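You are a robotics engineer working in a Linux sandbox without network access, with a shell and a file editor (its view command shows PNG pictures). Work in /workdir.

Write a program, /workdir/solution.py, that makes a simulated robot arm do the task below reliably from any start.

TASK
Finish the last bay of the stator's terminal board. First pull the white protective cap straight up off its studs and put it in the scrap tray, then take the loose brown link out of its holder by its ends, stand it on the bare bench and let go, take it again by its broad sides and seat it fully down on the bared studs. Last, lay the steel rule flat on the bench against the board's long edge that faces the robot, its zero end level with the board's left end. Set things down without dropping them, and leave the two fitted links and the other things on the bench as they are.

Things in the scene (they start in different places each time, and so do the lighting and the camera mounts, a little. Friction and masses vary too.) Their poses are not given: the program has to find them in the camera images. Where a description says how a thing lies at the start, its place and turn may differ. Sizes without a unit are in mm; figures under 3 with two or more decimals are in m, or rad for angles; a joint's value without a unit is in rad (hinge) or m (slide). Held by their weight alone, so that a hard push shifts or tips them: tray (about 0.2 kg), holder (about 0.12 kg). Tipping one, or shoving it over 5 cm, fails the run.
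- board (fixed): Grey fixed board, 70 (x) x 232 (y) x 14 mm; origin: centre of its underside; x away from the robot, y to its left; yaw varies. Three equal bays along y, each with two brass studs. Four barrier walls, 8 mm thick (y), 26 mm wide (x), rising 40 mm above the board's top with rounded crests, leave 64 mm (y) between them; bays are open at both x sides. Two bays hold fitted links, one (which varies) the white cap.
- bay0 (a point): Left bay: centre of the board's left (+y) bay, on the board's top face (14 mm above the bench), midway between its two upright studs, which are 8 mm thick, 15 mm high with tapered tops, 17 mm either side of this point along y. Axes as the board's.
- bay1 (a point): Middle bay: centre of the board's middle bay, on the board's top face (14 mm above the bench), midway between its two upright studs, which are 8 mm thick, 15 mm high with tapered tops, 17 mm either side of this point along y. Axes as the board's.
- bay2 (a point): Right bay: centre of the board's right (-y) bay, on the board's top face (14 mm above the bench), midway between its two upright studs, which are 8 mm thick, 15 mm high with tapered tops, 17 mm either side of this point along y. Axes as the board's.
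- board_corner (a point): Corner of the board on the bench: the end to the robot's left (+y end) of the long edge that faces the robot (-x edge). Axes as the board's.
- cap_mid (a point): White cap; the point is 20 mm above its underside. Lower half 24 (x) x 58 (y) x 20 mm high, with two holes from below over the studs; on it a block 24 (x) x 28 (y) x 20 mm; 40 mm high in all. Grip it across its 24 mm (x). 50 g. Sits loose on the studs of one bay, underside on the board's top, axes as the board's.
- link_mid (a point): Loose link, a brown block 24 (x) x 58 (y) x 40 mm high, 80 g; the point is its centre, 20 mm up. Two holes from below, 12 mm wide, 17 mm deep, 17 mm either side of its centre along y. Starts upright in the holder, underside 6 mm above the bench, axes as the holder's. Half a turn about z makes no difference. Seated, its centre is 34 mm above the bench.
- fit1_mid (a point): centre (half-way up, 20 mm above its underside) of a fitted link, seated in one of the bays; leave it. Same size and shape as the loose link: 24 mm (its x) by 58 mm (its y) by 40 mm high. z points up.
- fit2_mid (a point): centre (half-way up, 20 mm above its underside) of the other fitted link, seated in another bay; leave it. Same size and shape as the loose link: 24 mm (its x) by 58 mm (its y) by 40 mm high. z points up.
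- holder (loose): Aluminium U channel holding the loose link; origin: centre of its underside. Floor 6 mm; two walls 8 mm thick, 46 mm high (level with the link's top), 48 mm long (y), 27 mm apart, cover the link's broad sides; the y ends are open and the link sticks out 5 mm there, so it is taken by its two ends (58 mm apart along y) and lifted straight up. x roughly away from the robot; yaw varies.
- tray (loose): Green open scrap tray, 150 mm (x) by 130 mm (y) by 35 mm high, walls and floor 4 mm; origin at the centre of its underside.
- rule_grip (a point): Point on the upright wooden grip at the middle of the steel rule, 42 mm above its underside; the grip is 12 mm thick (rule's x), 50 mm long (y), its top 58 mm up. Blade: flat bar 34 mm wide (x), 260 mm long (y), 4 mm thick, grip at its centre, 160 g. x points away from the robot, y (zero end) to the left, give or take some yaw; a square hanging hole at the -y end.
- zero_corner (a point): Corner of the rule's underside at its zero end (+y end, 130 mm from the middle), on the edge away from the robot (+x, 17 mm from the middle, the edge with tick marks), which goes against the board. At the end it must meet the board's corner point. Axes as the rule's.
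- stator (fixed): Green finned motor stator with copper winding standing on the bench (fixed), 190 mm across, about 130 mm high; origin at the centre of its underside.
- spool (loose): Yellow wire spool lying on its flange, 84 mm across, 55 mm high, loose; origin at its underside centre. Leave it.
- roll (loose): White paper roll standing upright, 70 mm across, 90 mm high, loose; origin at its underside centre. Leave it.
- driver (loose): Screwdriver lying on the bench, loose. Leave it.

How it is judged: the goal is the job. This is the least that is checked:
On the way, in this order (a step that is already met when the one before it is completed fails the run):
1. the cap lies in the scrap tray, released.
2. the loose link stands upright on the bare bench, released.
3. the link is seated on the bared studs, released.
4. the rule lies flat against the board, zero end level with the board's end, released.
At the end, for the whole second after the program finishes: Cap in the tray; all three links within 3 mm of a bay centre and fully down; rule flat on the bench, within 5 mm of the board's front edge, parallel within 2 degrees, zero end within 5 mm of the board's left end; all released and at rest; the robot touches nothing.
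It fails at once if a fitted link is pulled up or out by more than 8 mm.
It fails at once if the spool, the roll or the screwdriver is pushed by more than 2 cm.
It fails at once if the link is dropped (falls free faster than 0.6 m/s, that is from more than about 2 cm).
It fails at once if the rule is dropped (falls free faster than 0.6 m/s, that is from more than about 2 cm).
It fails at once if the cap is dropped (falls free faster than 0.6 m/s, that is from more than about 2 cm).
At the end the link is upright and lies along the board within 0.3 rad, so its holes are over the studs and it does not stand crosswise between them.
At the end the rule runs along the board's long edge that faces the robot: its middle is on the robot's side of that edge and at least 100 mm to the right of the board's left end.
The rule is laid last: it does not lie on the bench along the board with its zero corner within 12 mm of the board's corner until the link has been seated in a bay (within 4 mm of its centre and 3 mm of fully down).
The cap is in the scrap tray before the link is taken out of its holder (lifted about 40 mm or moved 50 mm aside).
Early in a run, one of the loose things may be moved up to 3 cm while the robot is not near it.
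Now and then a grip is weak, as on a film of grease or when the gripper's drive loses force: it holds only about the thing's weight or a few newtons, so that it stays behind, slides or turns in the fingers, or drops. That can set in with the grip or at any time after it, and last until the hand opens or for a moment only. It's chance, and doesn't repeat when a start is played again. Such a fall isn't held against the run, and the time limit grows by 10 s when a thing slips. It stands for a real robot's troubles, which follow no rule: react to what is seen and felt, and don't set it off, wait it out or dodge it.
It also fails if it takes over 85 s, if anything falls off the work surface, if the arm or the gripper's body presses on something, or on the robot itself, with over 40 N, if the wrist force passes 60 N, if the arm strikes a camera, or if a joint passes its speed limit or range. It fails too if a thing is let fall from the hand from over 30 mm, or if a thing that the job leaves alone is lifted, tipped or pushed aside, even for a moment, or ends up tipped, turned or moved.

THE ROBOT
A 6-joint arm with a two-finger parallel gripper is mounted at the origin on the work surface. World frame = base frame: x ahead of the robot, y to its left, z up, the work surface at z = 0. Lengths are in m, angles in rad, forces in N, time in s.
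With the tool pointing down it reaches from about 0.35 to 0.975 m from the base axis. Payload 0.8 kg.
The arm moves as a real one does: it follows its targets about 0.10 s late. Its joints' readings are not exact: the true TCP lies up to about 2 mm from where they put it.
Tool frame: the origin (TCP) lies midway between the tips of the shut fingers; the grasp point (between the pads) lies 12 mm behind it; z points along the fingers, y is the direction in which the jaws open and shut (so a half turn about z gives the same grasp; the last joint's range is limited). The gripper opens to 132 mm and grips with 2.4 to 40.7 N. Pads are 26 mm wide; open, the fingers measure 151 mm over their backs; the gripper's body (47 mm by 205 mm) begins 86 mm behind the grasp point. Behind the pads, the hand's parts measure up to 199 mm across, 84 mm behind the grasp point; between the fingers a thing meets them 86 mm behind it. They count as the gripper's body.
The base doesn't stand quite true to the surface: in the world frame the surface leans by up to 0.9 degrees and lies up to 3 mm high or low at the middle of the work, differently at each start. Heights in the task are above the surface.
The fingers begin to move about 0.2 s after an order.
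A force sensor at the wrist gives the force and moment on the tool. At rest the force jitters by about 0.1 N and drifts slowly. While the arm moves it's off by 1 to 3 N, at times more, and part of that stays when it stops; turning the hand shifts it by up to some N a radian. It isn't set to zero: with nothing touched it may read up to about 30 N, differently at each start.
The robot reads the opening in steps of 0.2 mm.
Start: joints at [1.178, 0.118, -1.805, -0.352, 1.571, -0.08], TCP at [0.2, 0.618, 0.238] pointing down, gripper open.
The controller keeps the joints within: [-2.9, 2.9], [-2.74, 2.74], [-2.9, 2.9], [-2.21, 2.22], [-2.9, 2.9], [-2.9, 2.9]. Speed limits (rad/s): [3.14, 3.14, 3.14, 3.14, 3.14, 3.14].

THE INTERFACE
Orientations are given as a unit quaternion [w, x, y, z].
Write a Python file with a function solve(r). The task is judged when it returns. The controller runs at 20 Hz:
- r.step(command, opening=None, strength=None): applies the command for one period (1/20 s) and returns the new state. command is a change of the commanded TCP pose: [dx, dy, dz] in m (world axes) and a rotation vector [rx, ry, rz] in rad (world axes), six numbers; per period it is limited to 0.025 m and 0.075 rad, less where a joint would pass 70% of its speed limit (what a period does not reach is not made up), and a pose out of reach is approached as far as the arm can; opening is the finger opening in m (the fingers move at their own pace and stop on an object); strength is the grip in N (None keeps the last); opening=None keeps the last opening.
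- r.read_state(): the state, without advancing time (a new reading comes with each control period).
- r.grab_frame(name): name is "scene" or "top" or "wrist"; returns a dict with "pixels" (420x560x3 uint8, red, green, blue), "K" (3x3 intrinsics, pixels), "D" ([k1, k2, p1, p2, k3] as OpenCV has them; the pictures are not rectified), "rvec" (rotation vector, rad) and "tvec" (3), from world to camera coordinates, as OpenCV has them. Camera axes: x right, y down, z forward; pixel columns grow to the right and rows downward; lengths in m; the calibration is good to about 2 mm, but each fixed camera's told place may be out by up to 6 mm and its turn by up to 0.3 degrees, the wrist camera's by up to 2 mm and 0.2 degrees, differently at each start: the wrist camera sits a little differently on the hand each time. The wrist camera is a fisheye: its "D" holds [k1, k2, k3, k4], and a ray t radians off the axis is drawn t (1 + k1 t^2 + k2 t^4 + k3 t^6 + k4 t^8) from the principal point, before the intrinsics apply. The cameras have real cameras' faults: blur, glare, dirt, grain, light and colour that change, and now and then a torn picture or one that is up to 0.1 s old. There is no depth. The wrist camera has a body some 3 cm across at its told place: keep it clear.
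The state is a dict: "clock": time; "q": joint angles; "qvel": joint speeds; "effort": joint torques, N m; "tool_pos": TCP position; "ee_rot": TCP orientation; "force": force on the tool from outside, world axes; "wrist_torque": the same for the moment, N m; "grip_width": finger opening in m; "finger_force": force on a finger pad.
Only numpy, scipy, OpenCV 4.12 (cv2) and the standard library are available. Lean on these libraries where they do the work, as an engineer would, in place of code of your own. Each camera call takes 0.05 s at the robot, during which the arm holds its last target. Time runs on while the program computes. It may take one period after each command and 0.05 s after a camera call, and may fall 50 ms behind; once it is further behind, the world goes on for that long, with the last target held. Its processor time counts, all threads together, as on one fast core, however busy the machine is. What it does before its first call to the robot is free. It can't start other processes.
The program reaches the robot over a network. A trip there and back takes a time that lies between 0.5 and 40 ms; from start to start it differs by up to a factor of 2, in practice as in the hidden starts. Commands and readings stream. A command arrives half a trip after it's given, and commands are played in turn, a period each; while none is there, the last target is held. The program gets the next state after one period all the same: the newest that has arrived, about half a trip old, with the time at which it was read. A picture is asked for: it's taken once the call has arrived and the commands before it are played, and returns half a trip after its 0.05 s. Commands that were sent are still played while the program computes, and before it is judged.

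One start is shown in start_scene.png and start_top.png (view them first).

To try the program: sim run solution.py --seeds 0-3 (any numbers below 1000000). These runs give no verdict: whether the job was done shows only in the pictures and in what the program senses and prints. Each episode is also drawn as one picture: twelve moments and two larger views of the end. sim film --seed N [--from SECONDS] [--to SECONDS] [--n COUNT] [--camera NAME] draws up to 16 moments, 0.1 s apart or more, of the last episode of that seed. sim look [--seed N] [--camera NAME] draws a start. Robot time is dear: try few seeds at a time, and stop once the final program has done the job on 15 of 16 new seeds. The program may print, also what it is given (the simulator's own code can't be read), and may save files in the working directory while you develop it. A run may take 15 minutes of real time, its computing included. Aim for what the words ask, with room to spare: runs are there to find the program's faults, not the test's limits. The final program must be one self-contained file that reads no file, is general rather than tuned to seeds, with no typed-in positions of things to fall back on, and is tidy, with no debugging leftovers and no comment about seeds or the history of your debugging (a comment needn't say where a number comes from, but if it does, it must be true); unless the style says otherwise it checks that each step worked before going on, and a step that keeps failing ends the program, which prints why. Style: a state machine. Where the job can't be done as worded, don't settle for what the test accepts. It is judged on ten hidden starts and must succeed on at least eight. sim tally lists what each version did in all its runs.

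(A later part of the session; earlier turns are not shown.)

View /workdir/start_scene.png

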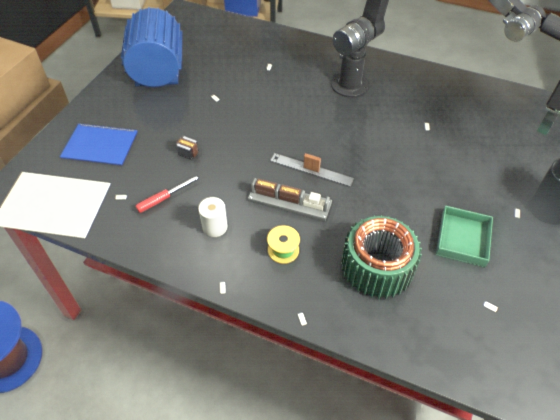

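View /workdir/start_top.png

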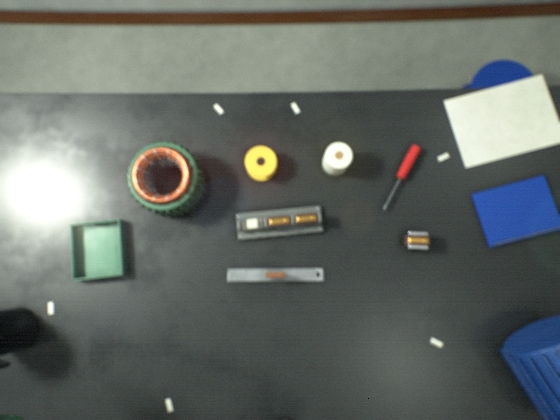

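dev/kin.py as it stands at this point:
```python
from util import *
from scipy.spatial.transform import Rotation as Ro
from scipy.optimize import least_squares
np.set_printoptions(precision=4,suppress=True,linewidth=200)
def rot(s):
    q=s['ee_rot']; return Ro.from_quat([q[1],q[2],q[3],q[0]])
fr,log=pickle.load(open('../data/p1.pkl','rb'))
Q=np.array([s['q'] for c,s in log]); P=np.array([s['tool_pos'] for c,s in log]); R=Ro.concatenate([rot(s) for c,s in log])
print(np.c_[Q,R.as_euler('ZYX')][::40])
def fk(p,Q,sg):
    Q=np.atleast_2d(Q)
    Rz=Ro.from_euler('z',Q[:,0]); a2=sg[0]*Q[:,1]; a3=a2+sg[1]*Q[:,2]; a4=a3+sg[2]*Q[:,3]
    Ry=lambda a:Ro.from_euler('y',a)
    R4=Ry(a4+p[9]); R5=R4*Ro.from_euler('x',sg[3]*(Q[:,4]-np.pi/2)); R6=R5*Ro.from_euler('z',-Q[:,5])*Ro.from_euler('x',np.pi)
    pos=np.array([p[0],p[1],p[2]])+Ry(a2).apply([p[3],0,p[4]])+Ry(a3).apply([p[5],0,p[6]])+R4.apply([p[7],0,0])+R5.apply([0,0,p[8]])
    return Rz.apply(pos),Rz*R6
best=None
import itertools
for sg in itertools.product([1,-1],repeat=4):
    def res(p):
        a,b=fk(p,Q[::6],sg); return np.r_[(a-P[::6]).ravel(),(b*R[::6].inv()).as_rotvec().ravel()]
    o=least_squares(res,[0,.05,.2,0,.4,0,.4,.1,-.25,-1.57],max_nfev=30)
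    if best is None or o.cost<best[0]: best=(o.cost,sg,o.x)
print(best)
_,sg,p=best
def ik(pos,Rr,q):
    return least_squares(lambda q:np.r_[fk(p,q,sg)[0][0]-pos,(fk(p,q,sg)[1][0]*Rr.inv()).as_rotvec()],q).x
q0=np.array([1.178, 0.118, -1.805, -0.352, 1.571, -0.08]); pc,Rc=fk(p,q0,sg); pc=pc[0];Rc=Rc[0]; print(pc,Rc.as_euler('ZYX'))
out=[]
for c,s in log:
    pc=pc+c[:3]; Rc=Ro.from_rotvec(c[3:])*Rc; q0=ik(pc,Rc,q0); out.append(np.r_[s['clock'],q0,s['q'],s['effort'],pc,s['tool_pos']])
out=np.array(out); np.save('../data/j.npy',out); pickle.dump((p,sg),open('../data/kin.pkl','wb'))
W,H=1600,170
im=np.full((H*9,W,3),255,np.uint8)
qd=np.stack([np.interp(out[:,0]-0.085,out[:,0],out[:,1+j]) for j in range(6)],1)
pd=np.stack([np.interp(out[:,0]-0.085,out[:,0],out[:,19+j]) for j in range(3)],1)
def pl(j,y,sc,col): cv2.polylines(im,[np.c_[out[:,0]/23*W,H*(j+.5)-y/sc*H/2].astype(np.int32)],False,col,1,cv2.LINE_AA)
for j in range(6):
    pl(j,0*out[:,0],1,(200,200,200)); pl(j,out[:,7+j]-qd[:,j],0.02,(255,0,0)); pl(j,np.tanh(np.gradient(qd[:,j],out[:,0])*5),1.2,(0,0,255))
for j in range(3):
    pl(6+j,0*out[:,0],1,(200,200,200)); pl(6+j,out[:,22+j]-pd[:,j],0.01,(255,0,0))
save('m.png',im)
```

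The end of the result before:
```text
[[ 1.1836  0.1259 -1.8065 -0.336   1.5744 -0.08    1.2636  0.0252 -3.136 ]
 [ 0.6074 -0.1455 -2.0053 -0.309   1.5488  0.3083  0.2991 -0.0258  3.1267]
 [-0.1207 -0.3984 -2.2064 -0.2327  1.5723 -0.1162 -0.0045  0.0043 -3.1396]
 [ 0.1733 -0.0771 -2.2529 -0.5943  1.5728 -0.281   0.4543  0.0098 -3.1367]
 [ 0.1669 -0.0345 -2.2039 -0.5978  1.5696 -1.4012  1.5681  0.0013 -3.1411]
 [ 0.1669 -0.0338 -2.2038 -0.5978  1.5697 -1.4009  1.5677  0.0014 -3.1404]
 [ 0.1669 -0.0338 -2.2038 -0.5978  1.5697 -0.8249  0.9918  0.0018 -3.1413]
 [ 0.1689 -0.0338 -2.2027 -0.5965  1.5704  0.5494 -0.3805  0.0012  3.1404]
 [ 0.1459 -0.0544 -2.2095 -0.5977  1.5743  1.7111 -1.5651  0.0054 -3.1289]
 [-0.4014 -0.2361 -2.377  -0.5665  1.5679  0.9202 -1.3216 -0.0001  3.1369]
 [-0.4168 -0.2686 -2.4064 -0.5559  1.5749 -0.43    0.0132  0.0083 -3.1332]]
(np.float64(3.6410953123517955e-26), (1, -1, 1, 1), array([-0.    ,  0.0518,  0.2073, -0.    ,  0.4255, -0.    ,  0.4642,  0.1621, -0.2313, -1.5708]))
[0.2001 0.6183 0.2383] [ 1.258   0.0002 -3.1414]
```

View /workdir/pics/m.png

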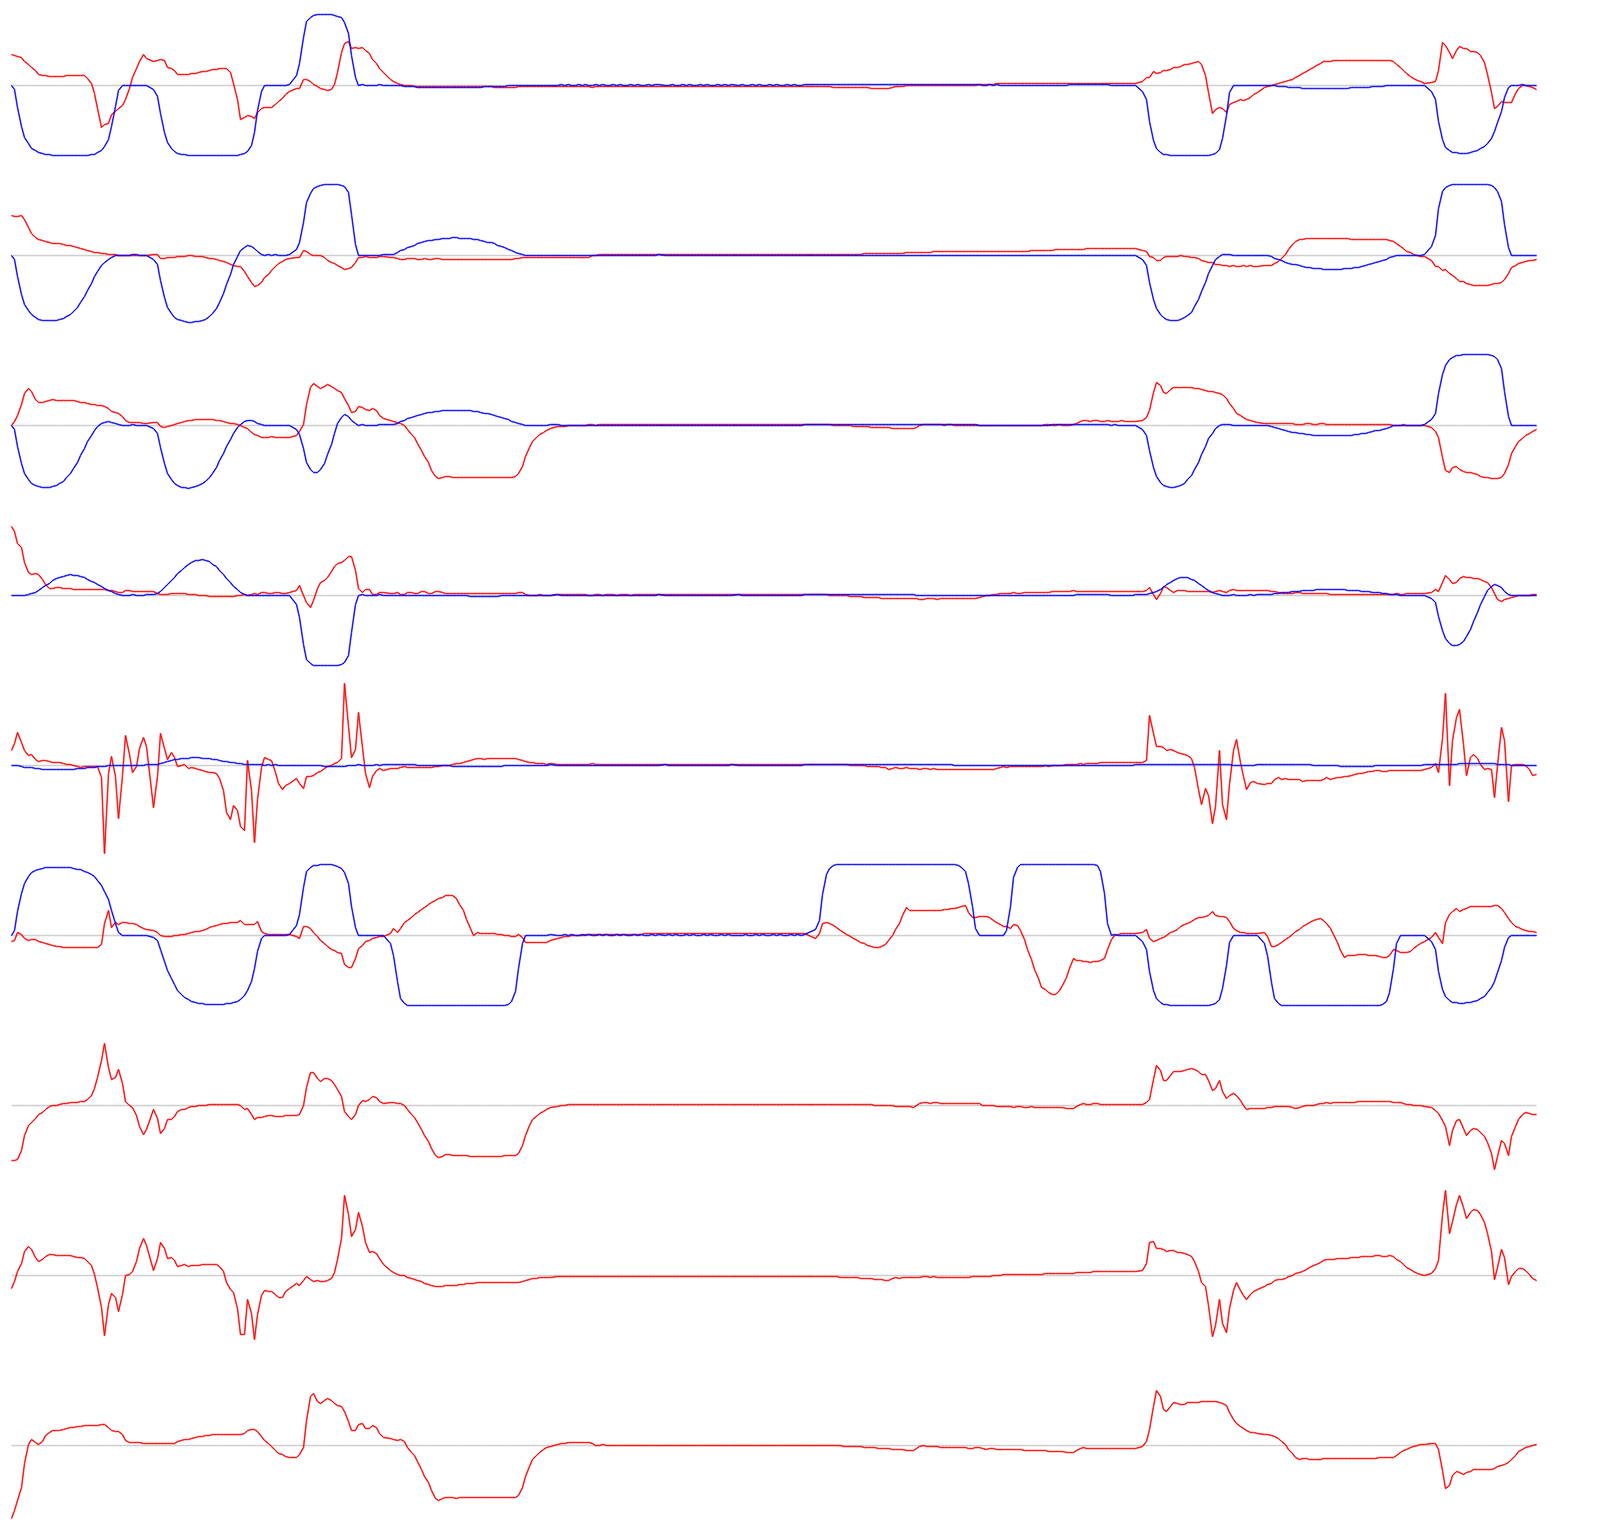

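```bash
cd /workdir/dev; cat > k2.py <<'E'
import numpy as np,pickle
np.set_printoptions(precision=2,suppress=True,linewidth=220)
o=np.load('../data/j.npy'); print(repr(pickle.load(open('../data/kin.pkl','rb'))[0].tolist()))
qd=np.stack([np.interp(o[:,0]-0.085,o[:,0],o[:,1+j]) for j in range(6)],1)
for i in list(range(80,160))+list(range(312,425)):
    print('%.2f'%o[i,0],'dq',(o[i,1:6]-o[i-1,1:6])*1e3,'e',(o[i,7:12]-qd[i,:5])*1e3,'tau',o[i,13:18])
E
python3 k2.py
```

```text
[-1.2517128701133818e-12, 0.051810000000004276, 0.20725000000181626, -7.39835490820364e-14, 0.42546000000000034, -1.0525906085500248e-13, 0.46416999999982034, 0.16211000000140946, -0.2313400000019896, -1.5707963267948966]
4.26 dq [ 3.66  2.14 -1.6  -3.82 -0.01] e [-0.83 -0.7  -2.56  0.98 -3.07] tau [ 1.61 -0.29 13.33 -1.72  0.1 ]
4.31 dq [ 10.32   6.23  -4.42 -10.84  -0.02] e [-0.75 -0.48 -1.51  2.25 -4.44] tau [ 2.35  0.16 11.86 -2.64  0.17]
4.36 dq [ 15.95  10.19  -6.53 -17.01  -0.03] e [ 1.39  0.95  0.14 -0.04 -5.61] tau [ 2.48  0.13  8.69 -2.68  0.22]
4.41 dq [ 20.5   14.12  -7.85 -22.35  -0.06] e [ 1.37  0.9   4.87 -1.7  -2.6 ] tau [ 2.25  0.39  7.04 -2.46  0.16]
4.46 dq [ 23.99  18.02  -8.36 -26.82  -0.08] e [ 0.87  0.23  8.79 -3.02 -2.79] tau [ 2.18  1.06  6.22 -2.2   0.17]
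4.51 dq [ 26.39  21.76  -8.12 -30.36  -0.11] e [ 0.18 -0.01  9.72 -1.2  -2.42] tau [ 2.09  0.47  6.81 -2.38  0.15]
4.56 dq [ 27.76  25.13  -7.23 -32.87  -0.15] e [-0.27 -0.03  8.95  1.55 -1.7 ] tau [ 1.78 -0.28  7.65 -2.65  0.16]
4.61 dq [ 28.13  27.89  -5.85 -34.25  -0.18] e [-0.77 -0.22  8.68  2.94 -1.42] tau [ 1.68 -0.72  7.74 -2.69  0.13]
4.66 dq [ 27.56  29.76  -4.18 -34.44  -0.2 ] e [-1.16 -0.68  9.16  3.41 -0.93] tau [ 1.55 -0.93  7.43 -2.61  0.11]
4.71 dq [ 26.13  30.49  -2.42 -33.39  -0.22] e [-1.36 -1.22  9.45  4.18 -0.31] tau [ 1.46 -1.39  7.29 -2.6   0.09]
4.76 dq [ 23.92  29.89  -0.8  -31.12  -0.22] e [-1.09 -1.68  9.14  5.44 -0.19] tau [ 1.46 -2.09  7.41 -2.66  0.08]
4.81 dq [ 21.    27.81   0.5  -27.7   -0.21] e [ 0.14 -2.09  8.6   6.61  0.26] tau [ 1.44 -2.85  7.48 -2.72  0.05]
4.86 dq [ 17.43  24.2    1.32 -23.2   -0.19] e [ 2.91 -2.5   8.16  7.37  0.54] tau [ 1.42 -3.52  7.42 -2.72  0.02]
4.91 dq [ 13.24  19.06   1.58 -17.72  -0.15] e [ 7.6  -2.86  7.71  7.68  1.54] tau [ 1.42 -4.16  7.97 -2.7   0.01]
4.96 dq [  8.43  12.44   1.27 -11.32  -0.1 ] e [ 9.86 -3.47  6.24  8.06 19.25] tau [ 0.25 -4.11  8.75 -2.71 -0.13]
5.01 dq [ 2.96  4.43  0.5  -3.99 -0.04] e [10.12 -3.17  4.65  9.    8.99] tau [ 0.27 -5.67  9.06 -2.85 -0.1 ]
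5.06 dq [0. 0. 0. 0. 0.] e [ 8.51 -2.97  3.05  9.01  1.84] tau [ 1.5  -5.64  8.72 -2.96 -0.09]
5.11 dq [0. 0. 0. 0. 0.] e [ 8.93 -1.76  3.25  5.72  3.74] tau [ 1.05 -4.63  8.3  -2.8  -0.11]
5.16 dq [0. 0. 0. 0. 0.] e [ 8.61 -0.57  4.33  1.63 12.27] tau [-0.14 -4.08  7.84 -2.55 -0.24]
5.21 dq [0. 0. 0. 0. 0.] e [ 8.9  -0.66  4.22  0.59  4.11] tau [-1.72 -3.92  7.31 -2.55 -0.09]
5.26 dq [0. 0. 0. 0. 0.] e [ 8.21 -0.3   3.65  1.36 -2.01] tau [-1.51 -4.3   6.85 -2.67 -0.09]
5.31 dq [0. 0. 0. 0. 0.] e [ 7.3  -0.48  3.46  1.2  -5.4 ] tau [-1.55 -4.46  6.95 -2.76 -0.05]
5.36 dq [0. 0. 0. 0. 0.] e [ 6.11 -0.53  3.78  0.12 -2.62] tau [-1.49 -4.53  6.5  -2.57  0.04]
5.41 dq [0. 0. 0. 0. 0.] e [ 5.11 -0.51  3.33  0.1  -1.37] tau [-1.62 -4.55  6.56 -2.57  0.08]
5.46 dq [0. 0. 0. 0. 0.] e [ 3.92 -0.47  2.22  0.52 -0.91] tau [-1.49 -4.55  6.87 -2.57  0.09]
5.51 dq [0. 0. 0. 0. 0.] e [ 2.96 -0.43  1.46  0.58 -1.33] tau [-1.51 -4.54  6.92 -2.56  0.12]
5.61 dq [-0.03  0.13  0.11 -0.01  0.  ] e [ 1.4  -0.51  1.09  0.29 -0.91] tau [-1.49 -4.44  6.71 -2.57  0.09]
5.66 dq [-0.08  0.39  0.33 -0.02  0.01] e [ 0.88 -0.56  0.8   0.4  -0.82] tau [-1.53 -4.05  6.77 -2.57  0.1 ]
5.71 dq [-0.12  0.63  0.53 -0.03  0.01] e [ 0.45 -0.71  0.54  0.5  -0.72] tau [-1.52 -3.27  6.9  -2.56  0.11]
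5.76 dq [-0.17  0.86  0.73 -0.04  0.01] e [ 0.21 -0.94  0.37  0.23 -0.65] tau [-1.57 -3.62  7.26 -2.57  0.11]
5.81 dq [-0.21  1.07  0.91 -0.04  0.01] e [-0.01 -0.94 -0.11  0.15 -0.34] tau [-1.51 -3.65  7.73 -2.6   0.09]
5.86 dq [-0.24  1.27  1.08 -0.05  0.01] e [-0.11 -0.9  -1.18  0.55 -0.71] tau [-1.56 -3.84  8.3  -2.6   0.1 ]
5.91 dq [-0.28  1.45  1.23 -0.06  0.  ] e [-0.19 -0.85 -2.16  0.63 -0.62] tau [-1.56 -3.88  8.97 -2.64  0.1 ]
5.96 dq [-0.3   1.62  1.38 -0.06 -0.01] e [-0.26 -0.92 -3.03  0.4  -0.56] tau [-1.53 -3.76  9.72 -2.65  0.11]
6.01 dq [-0.33  1.77  1.51 -0.06 -0.02] e [-0.29 -0.97 -4.3   0.45 -0.68] tau [-1.55 -3.74 10.54 -2.69  0.1 ]
6.06 dq [-0.35  1.91  1.63 -0.07 -0.03] e [-0.31 -0.94 -5.9   0.73 -0.6 ] tau [-1.55 -3.9  11.44 -2.7   0.09]
6.11 dq [-0.37  2.03  1.73 -0.07 -0.04] e [-0.33 -0.94 -7.42  0.77 -0.58] tau [-1.54 -3.92 12.4  -2.74  0.1 ]
6.16 dq [-0.38  2.14  1.83 -0.07 -0.06] e [-0.34 -0.98 -8.94  0.36 -0.58] tau [-1.53 -3.86 13.42 -2.62  0.1 ]
6.21 dq [-0.39  2.23  1.91 -0.07 -0.07] e [ -0.35  -1.02 -10.67   0.28  -0.51] tau [-1.55 -3.87 13.91 -2.6   0.09]
6.26 dq [-0.39  2.31  1.98 -0.08 -0.09] e [ -0.34  -0.91 -12.08   0.77  -0.44] tau [-1.56 -4.15 14.32 -2.67  0.07]
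6.31 dq [-0.4   2.37  2.03 -0.08 -0.11] e [ -0.34  -0.9  -12.57   0.72  -0.41] tau [-1.56 -4.09 14.19 -2.68  0.07]
6.36 dq [-0.4   2.41  2.08 -0.09 -0.13] e [ -0.37  -0.96 -12.36   0.53  -0.23] tau [-1.53 -4.   13.88 -2.63  0.07]
6.41 dq [-0.39  2.44  2.1  -0.09 -0.14] e [ -0.37  -1.02 -12.2    0.26  -0.2 ] tau [-1.54 -3.98 13.8  -2.61  0.05]
6.46 dq [-0.39  2.46  2.12 -0.1  -0.16] e [ -0.38  -1.04 -12.2    0.28  -0.04] tau [-1.53 -4.08 13.85 -2.63  0.04]
6.51 dq [-0.38  2.46  2.12 -0.11 -0.18] e [ -0.39  -1.03 -12.31   0.36   0.13] tau [-1.53 -4.13 13.93 -2.63  0.03]
6.56 dq [-0.37  2.44  2.11 -0.12 -0.19] e [ -0.39  -1.03 -12.37   0.35   0.27] tau [-1.53 -4.18 13.92 -2.63  0.  ]
6.61 dq [-0.36  2.42  2.09 -0.13 -0.2 ] e [ -0.4   -1.04 -12.36   0.31   0.45] tau [-1.52 -4.19 13.89 -2.63 -0.01]
6.66 dq [-0.35  2.37  2.05 -0.14 -0.21] e [ -0.41  -1.05 -12.34   0.27   0.65] tau [-1.53 -4.23 13.88 -2.62 -0.03]
6.71 dq [-0.34  2.32  2.   -0.15 -0.22] e [ -0.42  -1.05 -12.34   0.27   0.85] tau [-1.52 -4.28 13.88 -2.63 -0.05]
6.76 dq [-0.32  2.25  1.94 -0.16 -0.22] e [ -0.42  -1.05 -12.35   0.27   1.06] tau [-1.54 -4.3  13.87 -2.63 -0.08]
6.81 dq [-0.31  2.16  1.87 -0.16 -0.22] e [ -0.43  -1.04 -12.36   0.27   1.26] tau [-1.54 -4.34 13.88 -2.62 -0.09]
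6.86 dq [-0.29  2.06  1.78 -0.17 -0.22] e [ -0.44  -1.04 -12.36   0.25   1.53] tau [-1.54 -4.39 13.87 -2.62 -0.12]
6.91 dq [-0.27  1.95  1.68 -0.17 -0.21] e [ -0.44  -1.04 -12.35   0.25   1.58] tau [-1.54 -4.43 13.86 -2.63 -0.09]
6.96 dq [-0.25  1.83  1.58 -0.17 -0.2 ] e [ -0.46  -1.03 -12.35   0.25   1.41] tau [-1.52 -4.45 13.87 -2.63 -0.09]
7.01 dq [-0.23  1.69  1.46 -0.17 -0.19] e [ -0.47  -1.02 -12.35   0.24   1.43] tau [-1.52 -4.48 13.84 -2.61 -0.1 ]
7.06 dq [-0.21  1.54  1.33 -0.16 -0.18] e [ -0.47  -1.01 -12.34   0.25   1.51] tau [-1.53 -4.52 13.86 -2.62 -0.11]
7.11 dq [-0.19  1.38  1.19 -0.15 -0.16] e [ -0.48  -1.   -12.33   0.24   1.48] tau [-1.53 -4.56 13.84 -2.63 -0.1 ]
7.16 dq [-0.16  1.2   1.03 -0.14 -0.14] e [ -0.49  -0.99 -12.32   0.24   1.49] tau [-1.53 -4.57 13.84 -2.61 -0.09]
7.21 dq [-0.14  1.01  0.87 -0.12 -0.12] e [ -0.49  -0.98 -12.31   0.25   1.52] tau [-1.53 -4.6  13.84 -2.63 -0.1 ]
7.26 dq [-0.11  0.81  0.7  -0.1  -0.1 ] e [ -0.5   -0.97 -12.3    0.25   1.52] tau [-1.53 -4.61 13.84 -2.62 -0.11]
7.31 dq [-0.08  0.6   0.51 -0.07 -0.07] e [ -0.51  -0.95 -12.29   0.25   1.52] tau [-1.52 -4.63 13.84 -2.62 -0.09]
7.36 dq [-0.05  0.37  0.32 -0.05 -0.04] e [ -0.51  -0.94 -12.28   0.25   1.53] tau [-1.53 -4.64 13.82 -2.62 -0.1 ]
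7.41 dq [-0.02  0.13  0.11 -0.02 -0.02] e [ -0.51  -0.92 -12.23   0.35   1.48] tau [-1.53 -4.67 13.98 -2.65 -0.09]
7.46 dq [0. 0. 0. 0. 0.] e [ -0.46  -0.76 -11.51   0.69   1.24] tau [-1.49 -4.86 14.27 -2.68 -0.1 ]
7.51 dq [0. 0. 0. 0. 0.] e [-0.45 -0.66 -9.74  0.55  1.02] tau [-1.38 -4.77 14.13 -2.71 -0.1 ]
7.56 dq [0. 0. 0. 0. 0.] e [-0.46 -0.66 -7.39  0.06  0.82] tau [-1.3  -4.63 13.8  -2.6  -0.08]
7.61 dq [0. 0. 0. 0. 0.] e [-0.45 -0.69 -5.3  -0.23  0.65] tau [-1.22 -4.58 13.65 -2.57 -0.1 ]
7.66 dq [0. 0. 0. 0. 0.] e [-0.46 -0.67 -3.84 -0.16  0.57] tau [-1.16 -4.56 13.73 -2.54 -0.11]
7.71 dq [0. 0. 0. 0. 0.] e [-0.46 -0.65 -2.95 -0.04  0.42] tau [-1.08 -4.5  13.87 -2.52 -0.09]
7.76 dq [0. 0. 0. 0. 0.] e [-0.45 -0.64 -2.27  0.01  0.39] tau [-1.01 -4.45 13.92 -2.51 -0.1 ]
7.81 dq [0. 0. 0. 0. 0.] e [-0.45 -0.64 -1.68 -0.01  0.33] tau [-0.92 -4.41 13.89 -2.48 -0.09]
7.86 dq [0. 0. 0. 0. 0.] e [-0.46 -0.65 -1.19 -0.03  0.23] tau [-0.87 -4.37 13.88 -2.48 -0.09]
7.91 dq [0. 0. 0. 0. 0.] e [-0.45 -0.64 -0.85 -0.01  0.25] tau [-0.78 -4.32 13.88 -2.46 -0.09]
8.02 dq [0. 0. 0. 0. 0.] e [-0.45 -0.64 -0.45  0.02  0.14] tau [-0.63 -4.2  13.94 -2.43 -0.11]
8.07 dq [0. 0. 0. 0. 0.] e [-0.45 -0.64 -0.33  0.02  0.14] tau [-0.56 -4.15 13.93 -2.42 -0.1 ]
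8.12 dq [0. 0. 0. 0. 0.] e [-0.45 -0.64 -0.24  0.02  0.12] tau [-0.48 -4.11 13.93 -2.4  -0.1 ]
8.17 dq [0. 0. 0. 0. 0.] e [-0.45 -0.64 -0.17  0.02  0.1 ] tau [-0.41 -4.05 13.93 -2.38 -0.11]
8.22 dq [0. 0. 0. 0. 0.] e [-0.45 -0.64 -0.13  0.03  0.1 ] tau [-0.33 -4.01 13.94 -2.37 -0.09]
8.27 dq [0. 0. 0. 0. 0.] e [-0.45 -0.64 -0.1   0.03  0.08] tau [-0.25 -3.95 13.95 -2.36 -0.1 ]
8.32 dq [0. 0. 0. 0. 0.] e [-0.45 -0.64 -0.07  0.03  0.07] tau [-0.18 -3.9  13.94 -2.34 -0.1 ]
16.18 dq [0. 0. 0. 0. 0.] e [0.42 1.49 0.92 0.75 0.49] tau [  1.17 -13.59  13.48  -1.24  -0.05]
16.23 dq [0. 0. 0. 0. 0.] e [0.43 1.49 0.87 0.8  0.5 ] tau [  1.14 -14.01  13.42  -1.23  -0.07]
16.27 dq [0. 0. 0. 0. 0.] e [0.43 1.49 0.9  0.77 0.54] tau [  1.13 -14.44  13.35  -1.24  -0.08]
16.32 dq [0. 0. 0. 0. 0.] e [0.42 1.48 0.94 0.72 0.48] tau [  1.1  -14.85  13.28  -1.23  -0.1 ]
16.43 dq [-2.42 -1.76 -1.69  0.06  0.  ] e [0.8  1.12 1.04 0.94 0.49] tau [ -0.1  -14.48  12.68  -1.23  -0.12]
16.48 dq [-7.03 -5.04 -4.83  0.2   0.01] e [1.83 0.75 1.81 1.02 1.17] tau [ -1.94 -14.93  10.69  -1.2   -0.14]
16.52 dq [-11.31  -7.96  -7.57   0.37   0.02] e [ 1.75 -0.46  3.44  1.78 11.67] tau [ -2.43 -15.17   6.76  -1.35  -0.18]
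16.57 dq [-15.3  -10.47  -9.85   0.59   0.02] e [ 3.25 -0.69  7.63  0.1   7.51] tau [ -3.18 -14.51   6.11  -1.23  -0.16]
16.62 dq [-19.03 -12.54 -11.65   0.86   0.03] e [ 2.73 -1.29 10.   -1.15  4.41] tau [ -1.98 -13.47   5.47  -0.99  -0.13]
16.68 dq [-22.49 -14.16 -12.94   1.18   0.04] e [ 2.89 -1.31  9.22  0.25  4.44] tau [ -2.12 -13.45   6.25  -1.16  -0.12]
16.73 dq [-25.67 -15.3  -13.73   1.52   0.05] e [ 3.41 -0.68  7.63  1.94  4.15] tau [ -2.4  -14.19   7.1   -1.34  -0.14]
16.77 dq [-28.54 -15.96 -14.05   1.86   0.05] e [ 3.48 -0.27  7.43  1.84  3.45] tau [ -2.09 -13.73   7.    -1.31  -0.13]
16.82 dq [-31.06 -16.13 -13.93   2.16   0.06] e [ 3.68 -0.26  8.3   0.97  3.71] tau [ -1.99 -12.73   6.56  -1.22  -0.13]
16.88 dq [-33.19 -15.83 -13.4    2.39   0.06] e [ 4.01 -0.33  8.91  0.7   3.44] tau [ -2.   -12.08   6.51  -1.2   -0.1 ]
16.93 dq [-34.86 -15.1  -12.53   2.52   0.07] e [ 4.22 -0.27  8.89  0.97  2.87] tau [ -1.88 -11.84   6.72  -1.23  -0.11]
16.98 dq [-36.02 -13.96 -11.37   2.55   0.07] e [ 4.47 -0.2   8.74  1.14  2.81] tau [ -1.81 -11.54   6.86  -1.26  -0.12]
17.02 dq [-36.63 -12.51 -10.02   2.45   0.08] e [ 4.73 -0.24  8.77  1.01  2.59] tau [ -1.73 -11.07   6.86  -1.25  -0.11]
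17.07 dq [-36.63 -10.81  -8.53   2.25   0.08] e [ 4.94 -0.36  8.88  0.81  2.18] tau [ -1.62 -10.65   6.81  -1.23  -0.09]
17.12 dq [-36.01  -8.98  -6.99   1.96   0.08] e [ 5.16 -0.51  8.85  0.75  1.62] tau [ -1.56 -10.34   6.84  -1.24  -0.08]
17.18 dq [-34.73  -7.11  -5.48   1.6    0.08] e [ 5.36 -0.7   8.69  0.75 -0.53] tau [ -1.51 -10.12   6.89  -1.24  -0.07]
17.23 dq [-32.81  -5.31  -4.07   1.23   0.07] e [ 5.5  -0.91  8.52  0.75 -5.77] tau [-1.47 -9.95  6.92 -1.23 -0.08]
17.27 dq [-30.26  -3.68  -2.81   0.86   0.07] e [ 4.8  -1.21  8.32  0.77 -9.37] tau [-1.48 -9.71  6.92 -1.25 -0.05]
17.32 dq [-27.1   -2.3   -1.75   0.54   0.06] e [ 2.18 -1.44  8.16  0.75 -5.45] tau [-1.48 -9.82  6.89 -1.23 -0.04]
17.38 dq [-23.37  -1.22  -0.94   0.28   0.05] e [-1.78 -1.74  7.96  0.77 -7.23] tau [-1.45 -9.7   6.88 -1.24 -0.03]
17.43 dq [-19.08  -0.47  -0.37   0.1    0.04] e [ -6.62  -1.85   7.85   0.69 -13.67] tau [  0.42 -10.18   6.83  -1.22   0.04]
17.48 dq [-14.27  -0.04  -0.04  -0.     0.03] e [-5.79 -2.16  7.63  0.78 -9.73] tau [-0.85 -9.6   6.88 -1.23  0.13]
17.52 dq [-8.94  0.11  0.08 -0.03  0.02] e [-5.19 -2.35  7.34  0.98  3.37] tau [-1.32 -9.96  6.91 -1.26  0.03]
17.57 dq [-3.09  0.06  0.04 -0.02  0.01] e [-5.42 -2.42  7.1   0.74 -9.27] tau [-0.84 -9.75  6.72 -1.24  0.06]
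17.62 dq [0. 0. 0. 0. 0.] e [ -6.42  -2.54   6.35   0.62 -12.77] tau [ 0.16 -9.1   6.68 -1.25  0.27]
17.68 dq [0. 0. 0. 0. 0.] e [-4.64 -2.67  5.02  0.97 -4.52] tau [-1.58 -8.59  6.88 -1.24  0.09]
17.73 dq [0. 0. 0. 0. 0.] e [-4.22 -2.43  3.78  1.19  3.4 ] tau [-0.43 -8.07  6.92 -1.26  0.09]
17.77 dq [0. 0. 0. 0. 0.] e [-3.96 -2.63  2.67  1.11  6.02] tau [ 0.73 -7.58  7.01 -1.29 -0.03]
17.82 dq [0. 0. 0. 0. 0.] e [-3.48 -2.62  2.16  1.03  0.5 ] tau [ 1.45 -7.08  6.89 -1.31 -0.09]
17.88 dq [0. 0. 0. 0. 0.] e [-3.59 -2.53  1.76  1.03 -2.66] tau [ 2.   -6.58  6.84 -1.32 -0.11]
17.93 dq [0. 0. 0. 0. 0.] e [-3.35 -2.63  1.25  1.07 -5.78] tau [ 1.58 -6.09  6.9  -1.35 -0.06]
17.98 dq [0. 0. 0. 0. 0.] e [-2.89 -2.57  0.95  1.09 -4.01] tau [ 1.54 -5.59  6.88 -1.35 -0.08]
18.02 dq [0. 0. 0. 0. 0.] e [-2.15 -2.6   0.73  1.05 -3.95] tau [ 1.41 -5.09  6.86 -1.36 -0.08]
18.07 dq [0. 0. 0. 0. 0.] e [-1.67 -2.6   0.59  1.04 -4.39] tau [ 1.52 -4.58  6.86 -1.39 -0.07]
18.18 dq [-0.03 -0.11 -0.08  0.04  0.01] e [-0.68 -2.59  0.39  1.02 -4.49] tau [ 1.46 -3.68  6.88 -1.41 -0.02]
18.23 dq [-0.09 -0.32 -0.25  0.11  0.02] e [-0.35 -2.52  0.35  0.98 -4.45] tau [ 1.47 -3.48  6.83 -1.43  0.08]
18.27 dq [-0.15 -0.51 -0.4   0.18  0.03] e [-0.08 -2.4   0.29  0.9  -4.27] tau [ 1.47 -3.6   6.82 -1.39  0.1 ]
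18.32 dq [-0.2  -0.69 -0.54  0.24  0.04] e [ 0.13 -2.03  0.28  0.77 -3.33] tau [ 1.47 -4.03  6.81 -1.33  0.11]
18.38 dq [-0.25 -0.87 -0.68  0.3   0.04] e [ 0.31 -1.46  0.25  0.59 -2.91] tau [ 1.37 -5.03  6.82 -1.24  0.11]
18.43 dq [-0.29 -1.03 -0.8   0.36  0.04] e [ 0.48 -0.71  0.24  0.33 -3.31] tau [ 1.19 -6.25  6.82 -1.13  0.12]
18.48 dq [-0.33 -1.18 -0.91  0.42  0.05] e [ 0.77  0.2   0.29  0.38 -3.27] tau [ 0.97 -7.65  6.8  -1.24  0.11]
18.52 dq [-0.37 -1.31 -1.02  0.47  0.04] e [ 1.08  1.27  0.29  0.4  -3.38] tau [ 0.75 -9.2   6.81 -1.22  0.11]
18.57 dq [-0.4  -1.44 -1.11  0.52  0.04] e [ 1.4   2.49  0.27  0.41 -3.48] tau [  0.49 -10.18   6.82  -1.23   0.11]
18.62 dq [-0.42 -1.55 -1.19  0.57  0.03] e [ 1.77  3.21  0.08  0.59 -3.46] tau [  0.23 -10.01   6.93  -1.25   0.12]
18.68 dq [-0.45 -1.65 -1.27  0.61  0.02] e [ 2.17  3.58  0.06  0.54 -3.45] tau [-0.04 -9.99  6.89 -1.25  0.12]
18.73 dq [-0.47 -1.74 -1.34  0.65  0.01] e [ 2.63  3.74  0.21  0.37 -3.78] tau [-0.32 -9.82  6.8  -1.24  0.12]
18.77 dq [-0.48 -1.82 -1.39  0.68 -0.  ] e [ 3.09  3.82  0.29  0.31 -3.66] tau [-0.6  -9.79  6.78 -1.23  0.12]
18.82 dq [-0.49 -1.89 -1.44  0.71 -0.02] e [ 3.53  3.87  0.26  0.34 -3.61] tau [-0.9  -9.76  6.82 -1.24  0.12]
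18.88 dq [-0.5  -1.95 -1.48  0.73 -0.03] e [ 4.02  3.9   0.23  0.35 -3.64] tau [-1.19 -9.72  6.84 -1.24  0.12]
18.93 dq [-0.5  -1.99 -1.51  0.75 -0.05] e [ 4.54  3.91  0.23  0.31 -3.63] tau [-1.48 -9.68  6.84 -1.23  0.12]
18.98 dq [-0.5  -2.02 -1.53  0.76 -0.07] e [ 5.02  3.91  0.25  0.27 -3.65] tau [-1.79 -9.63  6.82 -1.22  0.12]
19.02 dq [-0.5  -2.05 -1.55  0.77 -0.09] e [ 5.49  3.89  0.25  0.26 -3.37] tau [-1.59 -9.57  6.84 -1.24  0.1 ]
19.07 dq [-0.49 -2.06 -1.56  0.76 -0.11] e [ 5.57  3.88  0.23  0.24 -3.01] tau [-1.47 -9.55  6.84 -1.23  0.1 ]
19.12 dq [-0.49 -2.06 -1.55  0.76 -0.12] e [ 5.64  3.86  0.22  0.22 -3.37] tau [-1.47 -9.48  6.84 -1.22  0.1 ]
19.18 dq [-0.48 -2.05 -1.54  0.75 -0.14] e [ 5.71  3.85  0.22  0.19 -3.11] tau [-1.5  -9.45  6.84 -1.24  0.08]
19.23 dq [-0.46 -2.02 -1.52  0.73 -0.15] e [ 5.75  3.83  0.21  0.17 -3.05] tau [-1.5  -9.4   6.86 -1.23  0.06]
19.27 dq [-0.45 -1.98 -1.5   0.7  -0.16] e [ 5.76  3.81  0.2   0.15 -2.94] tau [-1.48 -9.37  6.85 -1.24  0.04]
19.32 dq [-0.43 -1.94 -1.46  0.68 -0.17] e [ 5.79  3.79  0.19  0.14 -2.73] tau [-1.5  -9.31  6.85 -1.23  0.02]
19.38 dq [-0.41 -1.88 -1.42  0.64 -0.17] e [ 5.79  3.77  0.18  0.12 -2.6 ] tau [-1.47 -9.27  6.86 -1.24  0.02]
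19.43 dq [-0.39 -1.8  -1.36  0.61 -0.18] e [ 5.8   3.75  0.17  0.1  -2.42] tau [-1.48 -9.24  6.86 -1.24 -0.01]
19.48 dq [-0.37 -1.72 -1.3   0.57 -0.18] e [ 5.81  3.73  0.16  0.09 -2.26] tau [-1.5  -9.18  6.87 -1.24 -0.02]
19.52 dq [-0.34 -1.62 -1.22  0.53 -0.17] e [ 5.81  3.71  0.15  0.08 -2.09] tau [-1.48 -9.14  6.86 -1.24 -0.04]
19.57 dq [-0.31 -1.5  -1.14  0.48 -0.16] e [ 5.81  3.69  0.14  0.07 -1.9 ] tau [-1.49 -9.1   6.87 -1.22 -0.06]
19.62 dq [-0.28 -1.38 -1.04  0.43 -0.15] e [ 5.81  3.67  0.13  0.06 -1.74] tau [-1.48 -9.07  6.87 -1.24 -0.08]
19.68 dq [-0.25 -1.24 -0.94  0.38 -0.14] e [ 5.8   3.65  0.12  0.05 -1.59] tau [-1.47 -9.02  6.88 -1.24 -0.1 ]
19.73 dq [-0.22 -1.08 -0.82  0.33 -0.13] e [ 5.8   3.62  0.11  0.05 -1.43] tau [-1.49 -9.    6.88 -1.24 -0.11]
19.77 dq [-0.19 -0.92 -0.69  0.28 -0.11] e [ 5.8   3.6   0.09  0.05 -1.3 ] tau [-1.49 -8.96  6.88 -1.23 -0.13]
19.82 dq [-0.15 -0.74 -0.56  0.22 -0.09] e [ 5.8   3.58  0.08  0.04 -1.19] tau [-1.48 -8.95  6.88 -1.24 -0.1 ]
19.88 dq [-0.11 -0.54 -0.41  0.16 -0.07] e [ 5.8   3.56  0.07  0.04 -1.48] tau [-1.48 -8.91  6.88 -1.24 -0.1 ]
19.93 dq [-0.07 -0.33 -0.25  0.1  -0.04] e [ 5.79  3.55  0.06  0.04 -1.46] tau [-1.49 -8.92  6.87 -1.23 -0.1 ]
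19.98 dq [-0.02 -0.11 -0.09  0.03 -0.01] e [ 5.78  3.5   0.05  0.07 -1.33] tau [-1.55 -8.99  6.9  -1.24 -0.08]
20.02 dq [0. 0. 0. 0. 0.] e [ 5.45  3.17 -0.05  0.21 -1.18] tau [-1.54 -8.96  6.94 -1.25 -0.08]
20.07 dq [0. 0. 0. 0. 0.] e [ 4.83  2.63 -0.08  0.24 -1.31] tau [-1.47 -8.95  6.92 -1.23 -0.05]
20.12 dq [0. 0. 0. 0. 0.] e [ 4.16  2.   -0.01  0.19 -1.29] tau [-1.5  -8.89  6.92 -1.23 -0.02]
20.18 dq [0. 0. 0. 0. 0.] e [ 3.43  1.41  0.01  0.19 -1.34] tau [-1.49 -8.84  6.92 -1.23 -0.  ]
20.23 dq [0. 0. 0. 0. 0.] e [ 2.72  0.92 -0.04  0.31 -1.34] tau [-1.47 -8.87  6.92 -1.24  0.03]
20.27 dq [0. 0. 0. 0. 0.] e [ 2.1   0.52 -0.07  0.37 -1.32] tau [-1.48 -8.88  6.93 -1.23  0.05]
20.32 dq [0. 0. 0. 0. 0.] e [ 1.54  0.18 -0.02  0.33 -1.37] tau [-1.47 -8.86  6.92 -1.22  0.08]
20.38 dq [0. 0. 0. 0. 0.] e [ 1.09 -0.09 -0.01  0.32 -1.34] tau [-1.47 -8.84  6.93 -1.22  0.11]
20.43 dq [0. 0. 0. 0. 0.] e [ 0.72 -0.29 -0.05  0.37 -1.33] tau [-1.47 -8.86  6.93 -1.22  0.13]
20.48 dq [0. 0. 0. 0. 0.] e [ 0.43 -0.42 -0.06  0.37 -1.15] tau [-1.46 -8.87  6.94 -1.2   0.11]
20.58 dq [-2.52  3.42  2.07 -1.39  0.01] e [ 0.54 -1.3  -0.48  0.63 -0.51] tau [-1.6  -6.57  7.51 -1.31  0.1 ]
20.63 dq [-7.16  9.81  5.99 -3.91  0.02] e [ 0.91 -2.82 -1.46  1.28  0.24] tau [-1.61 -0.46  9.91 -1.92  0.09]
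20.68 dq [-11.12  15.52   9.66  -6.     0.04] e [ 3.52 -2.81 -2.86  0.84 -1.71] tau [-1.63  0.49 13.32 -2.42  0.1 ]
20.73 dq [-14.34  20.55  13.15  -7.59   0.06] e [ 9.88 -3.67 -7.54  2.99  6.19] tau [-4.9   0.43 15.14 -2.78  0.1 ]
20.78 dq [-16.8   24.86  16.46  -8.63   0.08] e [  9.2   -3.31 -10.64   4.66  16.73] tau [-3.16 -1.69 15.81 -2.98 -0.2 ]
20.83 dq [-18.52  28.44  19.59  -9.11   0.11] e [  7.71  -4.36 -11.25   3.7   -4.88] tau [-1.46 -0.53 15.14 -2.76  0.06]
20.88 dq [-19.57  31.28  22.49  -9.06   0.13] e [  6.25  -4.87 -10.02   2.78   5.72] tau [-1.47 -1.24 13.97 -2.58  0.03]
20.93 dq [-20.02  33.36  25.1   -8.55   0.16] e [ 8.14 -5.53 -9.72  2.99 11.24] tau [-1.72 -1.65 13.88 -2.57  0.04]
20.98 dq [-19.94  34.71  27.36  -7.65   0.18] e [  8.95  -6.14 -10.44   3.85  13.08] tau [-2.13 -2.01 14.31 -2.66  0.  ]
21.03 dq [-19.44  35.35  29.19  -6.46   0.2 ] e [  8.69  -6.28 -10.96   4.29   4.85] tau [-1.66 -3.08 14.24 -2.68  0.03]
21.08 dq [-18.59  35.32  30.51  -5.09   0.21] e [  8.57  -6.64 -11.23   4.19  -2.55] tau [-1.55 -3.55 14.04 -2.64  0.06]
21.13 dq [-17.46  34.64  31.25  -3.66   0.22] e [  7.97  -6.89 -11.28   4.01   1.78] tau [-1.44 -4.18 13.77 -2.62  0.08]
21.18 dq [-16.12  33.36  31.34  -2.27   0.22] e [  7.99  -7.06 -11.46   3.89   2.35] tau [-1.55 -4.78 13.69 -2.61  0.1 ]
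21.23 dq [-14.63  31.5   30.73  -1.01   0.22] e [  7.66  -7.14 -11.75   3.78   1.48] tau [-1.43 -5.47 13.62 -2.59  0.13]
21.28 dq [-13.01  29.09  29.35   0.05   0.21] e [  6.88  -7.18 -12.05   3.58   0.07] tau [-1.43 -6.09 13.57 -2.6   0.11]
21.33 dq [-11.29  26.13  27.16   0.84   0.2 ] e [  5.26  -7.15 -12.26   3.28  -1.1 ] tau [-1.42 -6.69 13.44 -2.59  0.1 ]
21.38 dq [-9.48 22.63 24.13  1.34  0.18] e [  2.4   -7.1  -12.44   2.88  -0.82] tau [-1.42 -7.24 13.34 -2.49  0.1 ]
21.43 dq [-7.58 18.58 20.23  1.52  0.15] e [ -1.84  -6.97 -12.63   1.87  -0.95] tau [-1.42 -7.81 13.29 -2.12  0.11]
21.48 dq [-5.58 13.98 15.47  1.39  0.11] e [ -5.53  -6.68 -12.59   0.35  -7.54] tau [ 0.61 -8.57 13.08 -1.62  0.12]
21.53 dq [-3.47  8.82  9.86  0.99  0.07] e [ -5.    -6.64 -12.62  -1.14  -0.16] tau [-0.57 -8.63 13.05 -1.14  0.1 ]
21.58 dq [-1.2   3.07  3.45  0.36  0.03] e [ -3.83  -6.48 -12.39  -1.49   8.77] tau [-1.46 -8.93 13.04 -1.19  0.03]
21.63 dq [0. 0. 0. 0. 0.] e [ -4.15  -5.81 -11.43  -1.14   5.77] tau [-0.82 -9.18 13.22 -1.21 -0.1 ]
21.68 dq [0. 0. 0. 0. 0.] e [-4.14 -4.46 -9.28 -0.79 -8.63] tau [-0.85 -8.57 13.56 -1.23  0.09]
21.73 dq [0. 0. 0. 0. 0.] e [-4.   -2.92 -6.64 -0.5  -0.11] tau [-0.09 -8.55 13.52 -1.22  0.09]
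21.78 dq [0. 0. 0. 0. 0.] e [-2.08 -2.45 -5.16 -0.32  0.04] tau [ 0.55 -8.07 13.69 -1.24  0.09]
21.83 dq [0. 0. 0. 0. 0.] e [-0.79 -2.07 -3.98 -0.22  0.01] tau [ 0.83 -8.22 13.64 -1.23  0.09]
21.88 dq [0. 0. 0. 0. 0.] e [-0.18 -1.85 -3.15 -0.13  0.  ] tau [ 0.94 -8.16 13.69 -1.23  0.1 ]
21.93 dq [0. 0. 0. 0. 0.] e [-0.21 -1.61 -2.47 -0.06 -0.01] tau [ 0.98 -8.18 13.69 -1.22  0.07]
```

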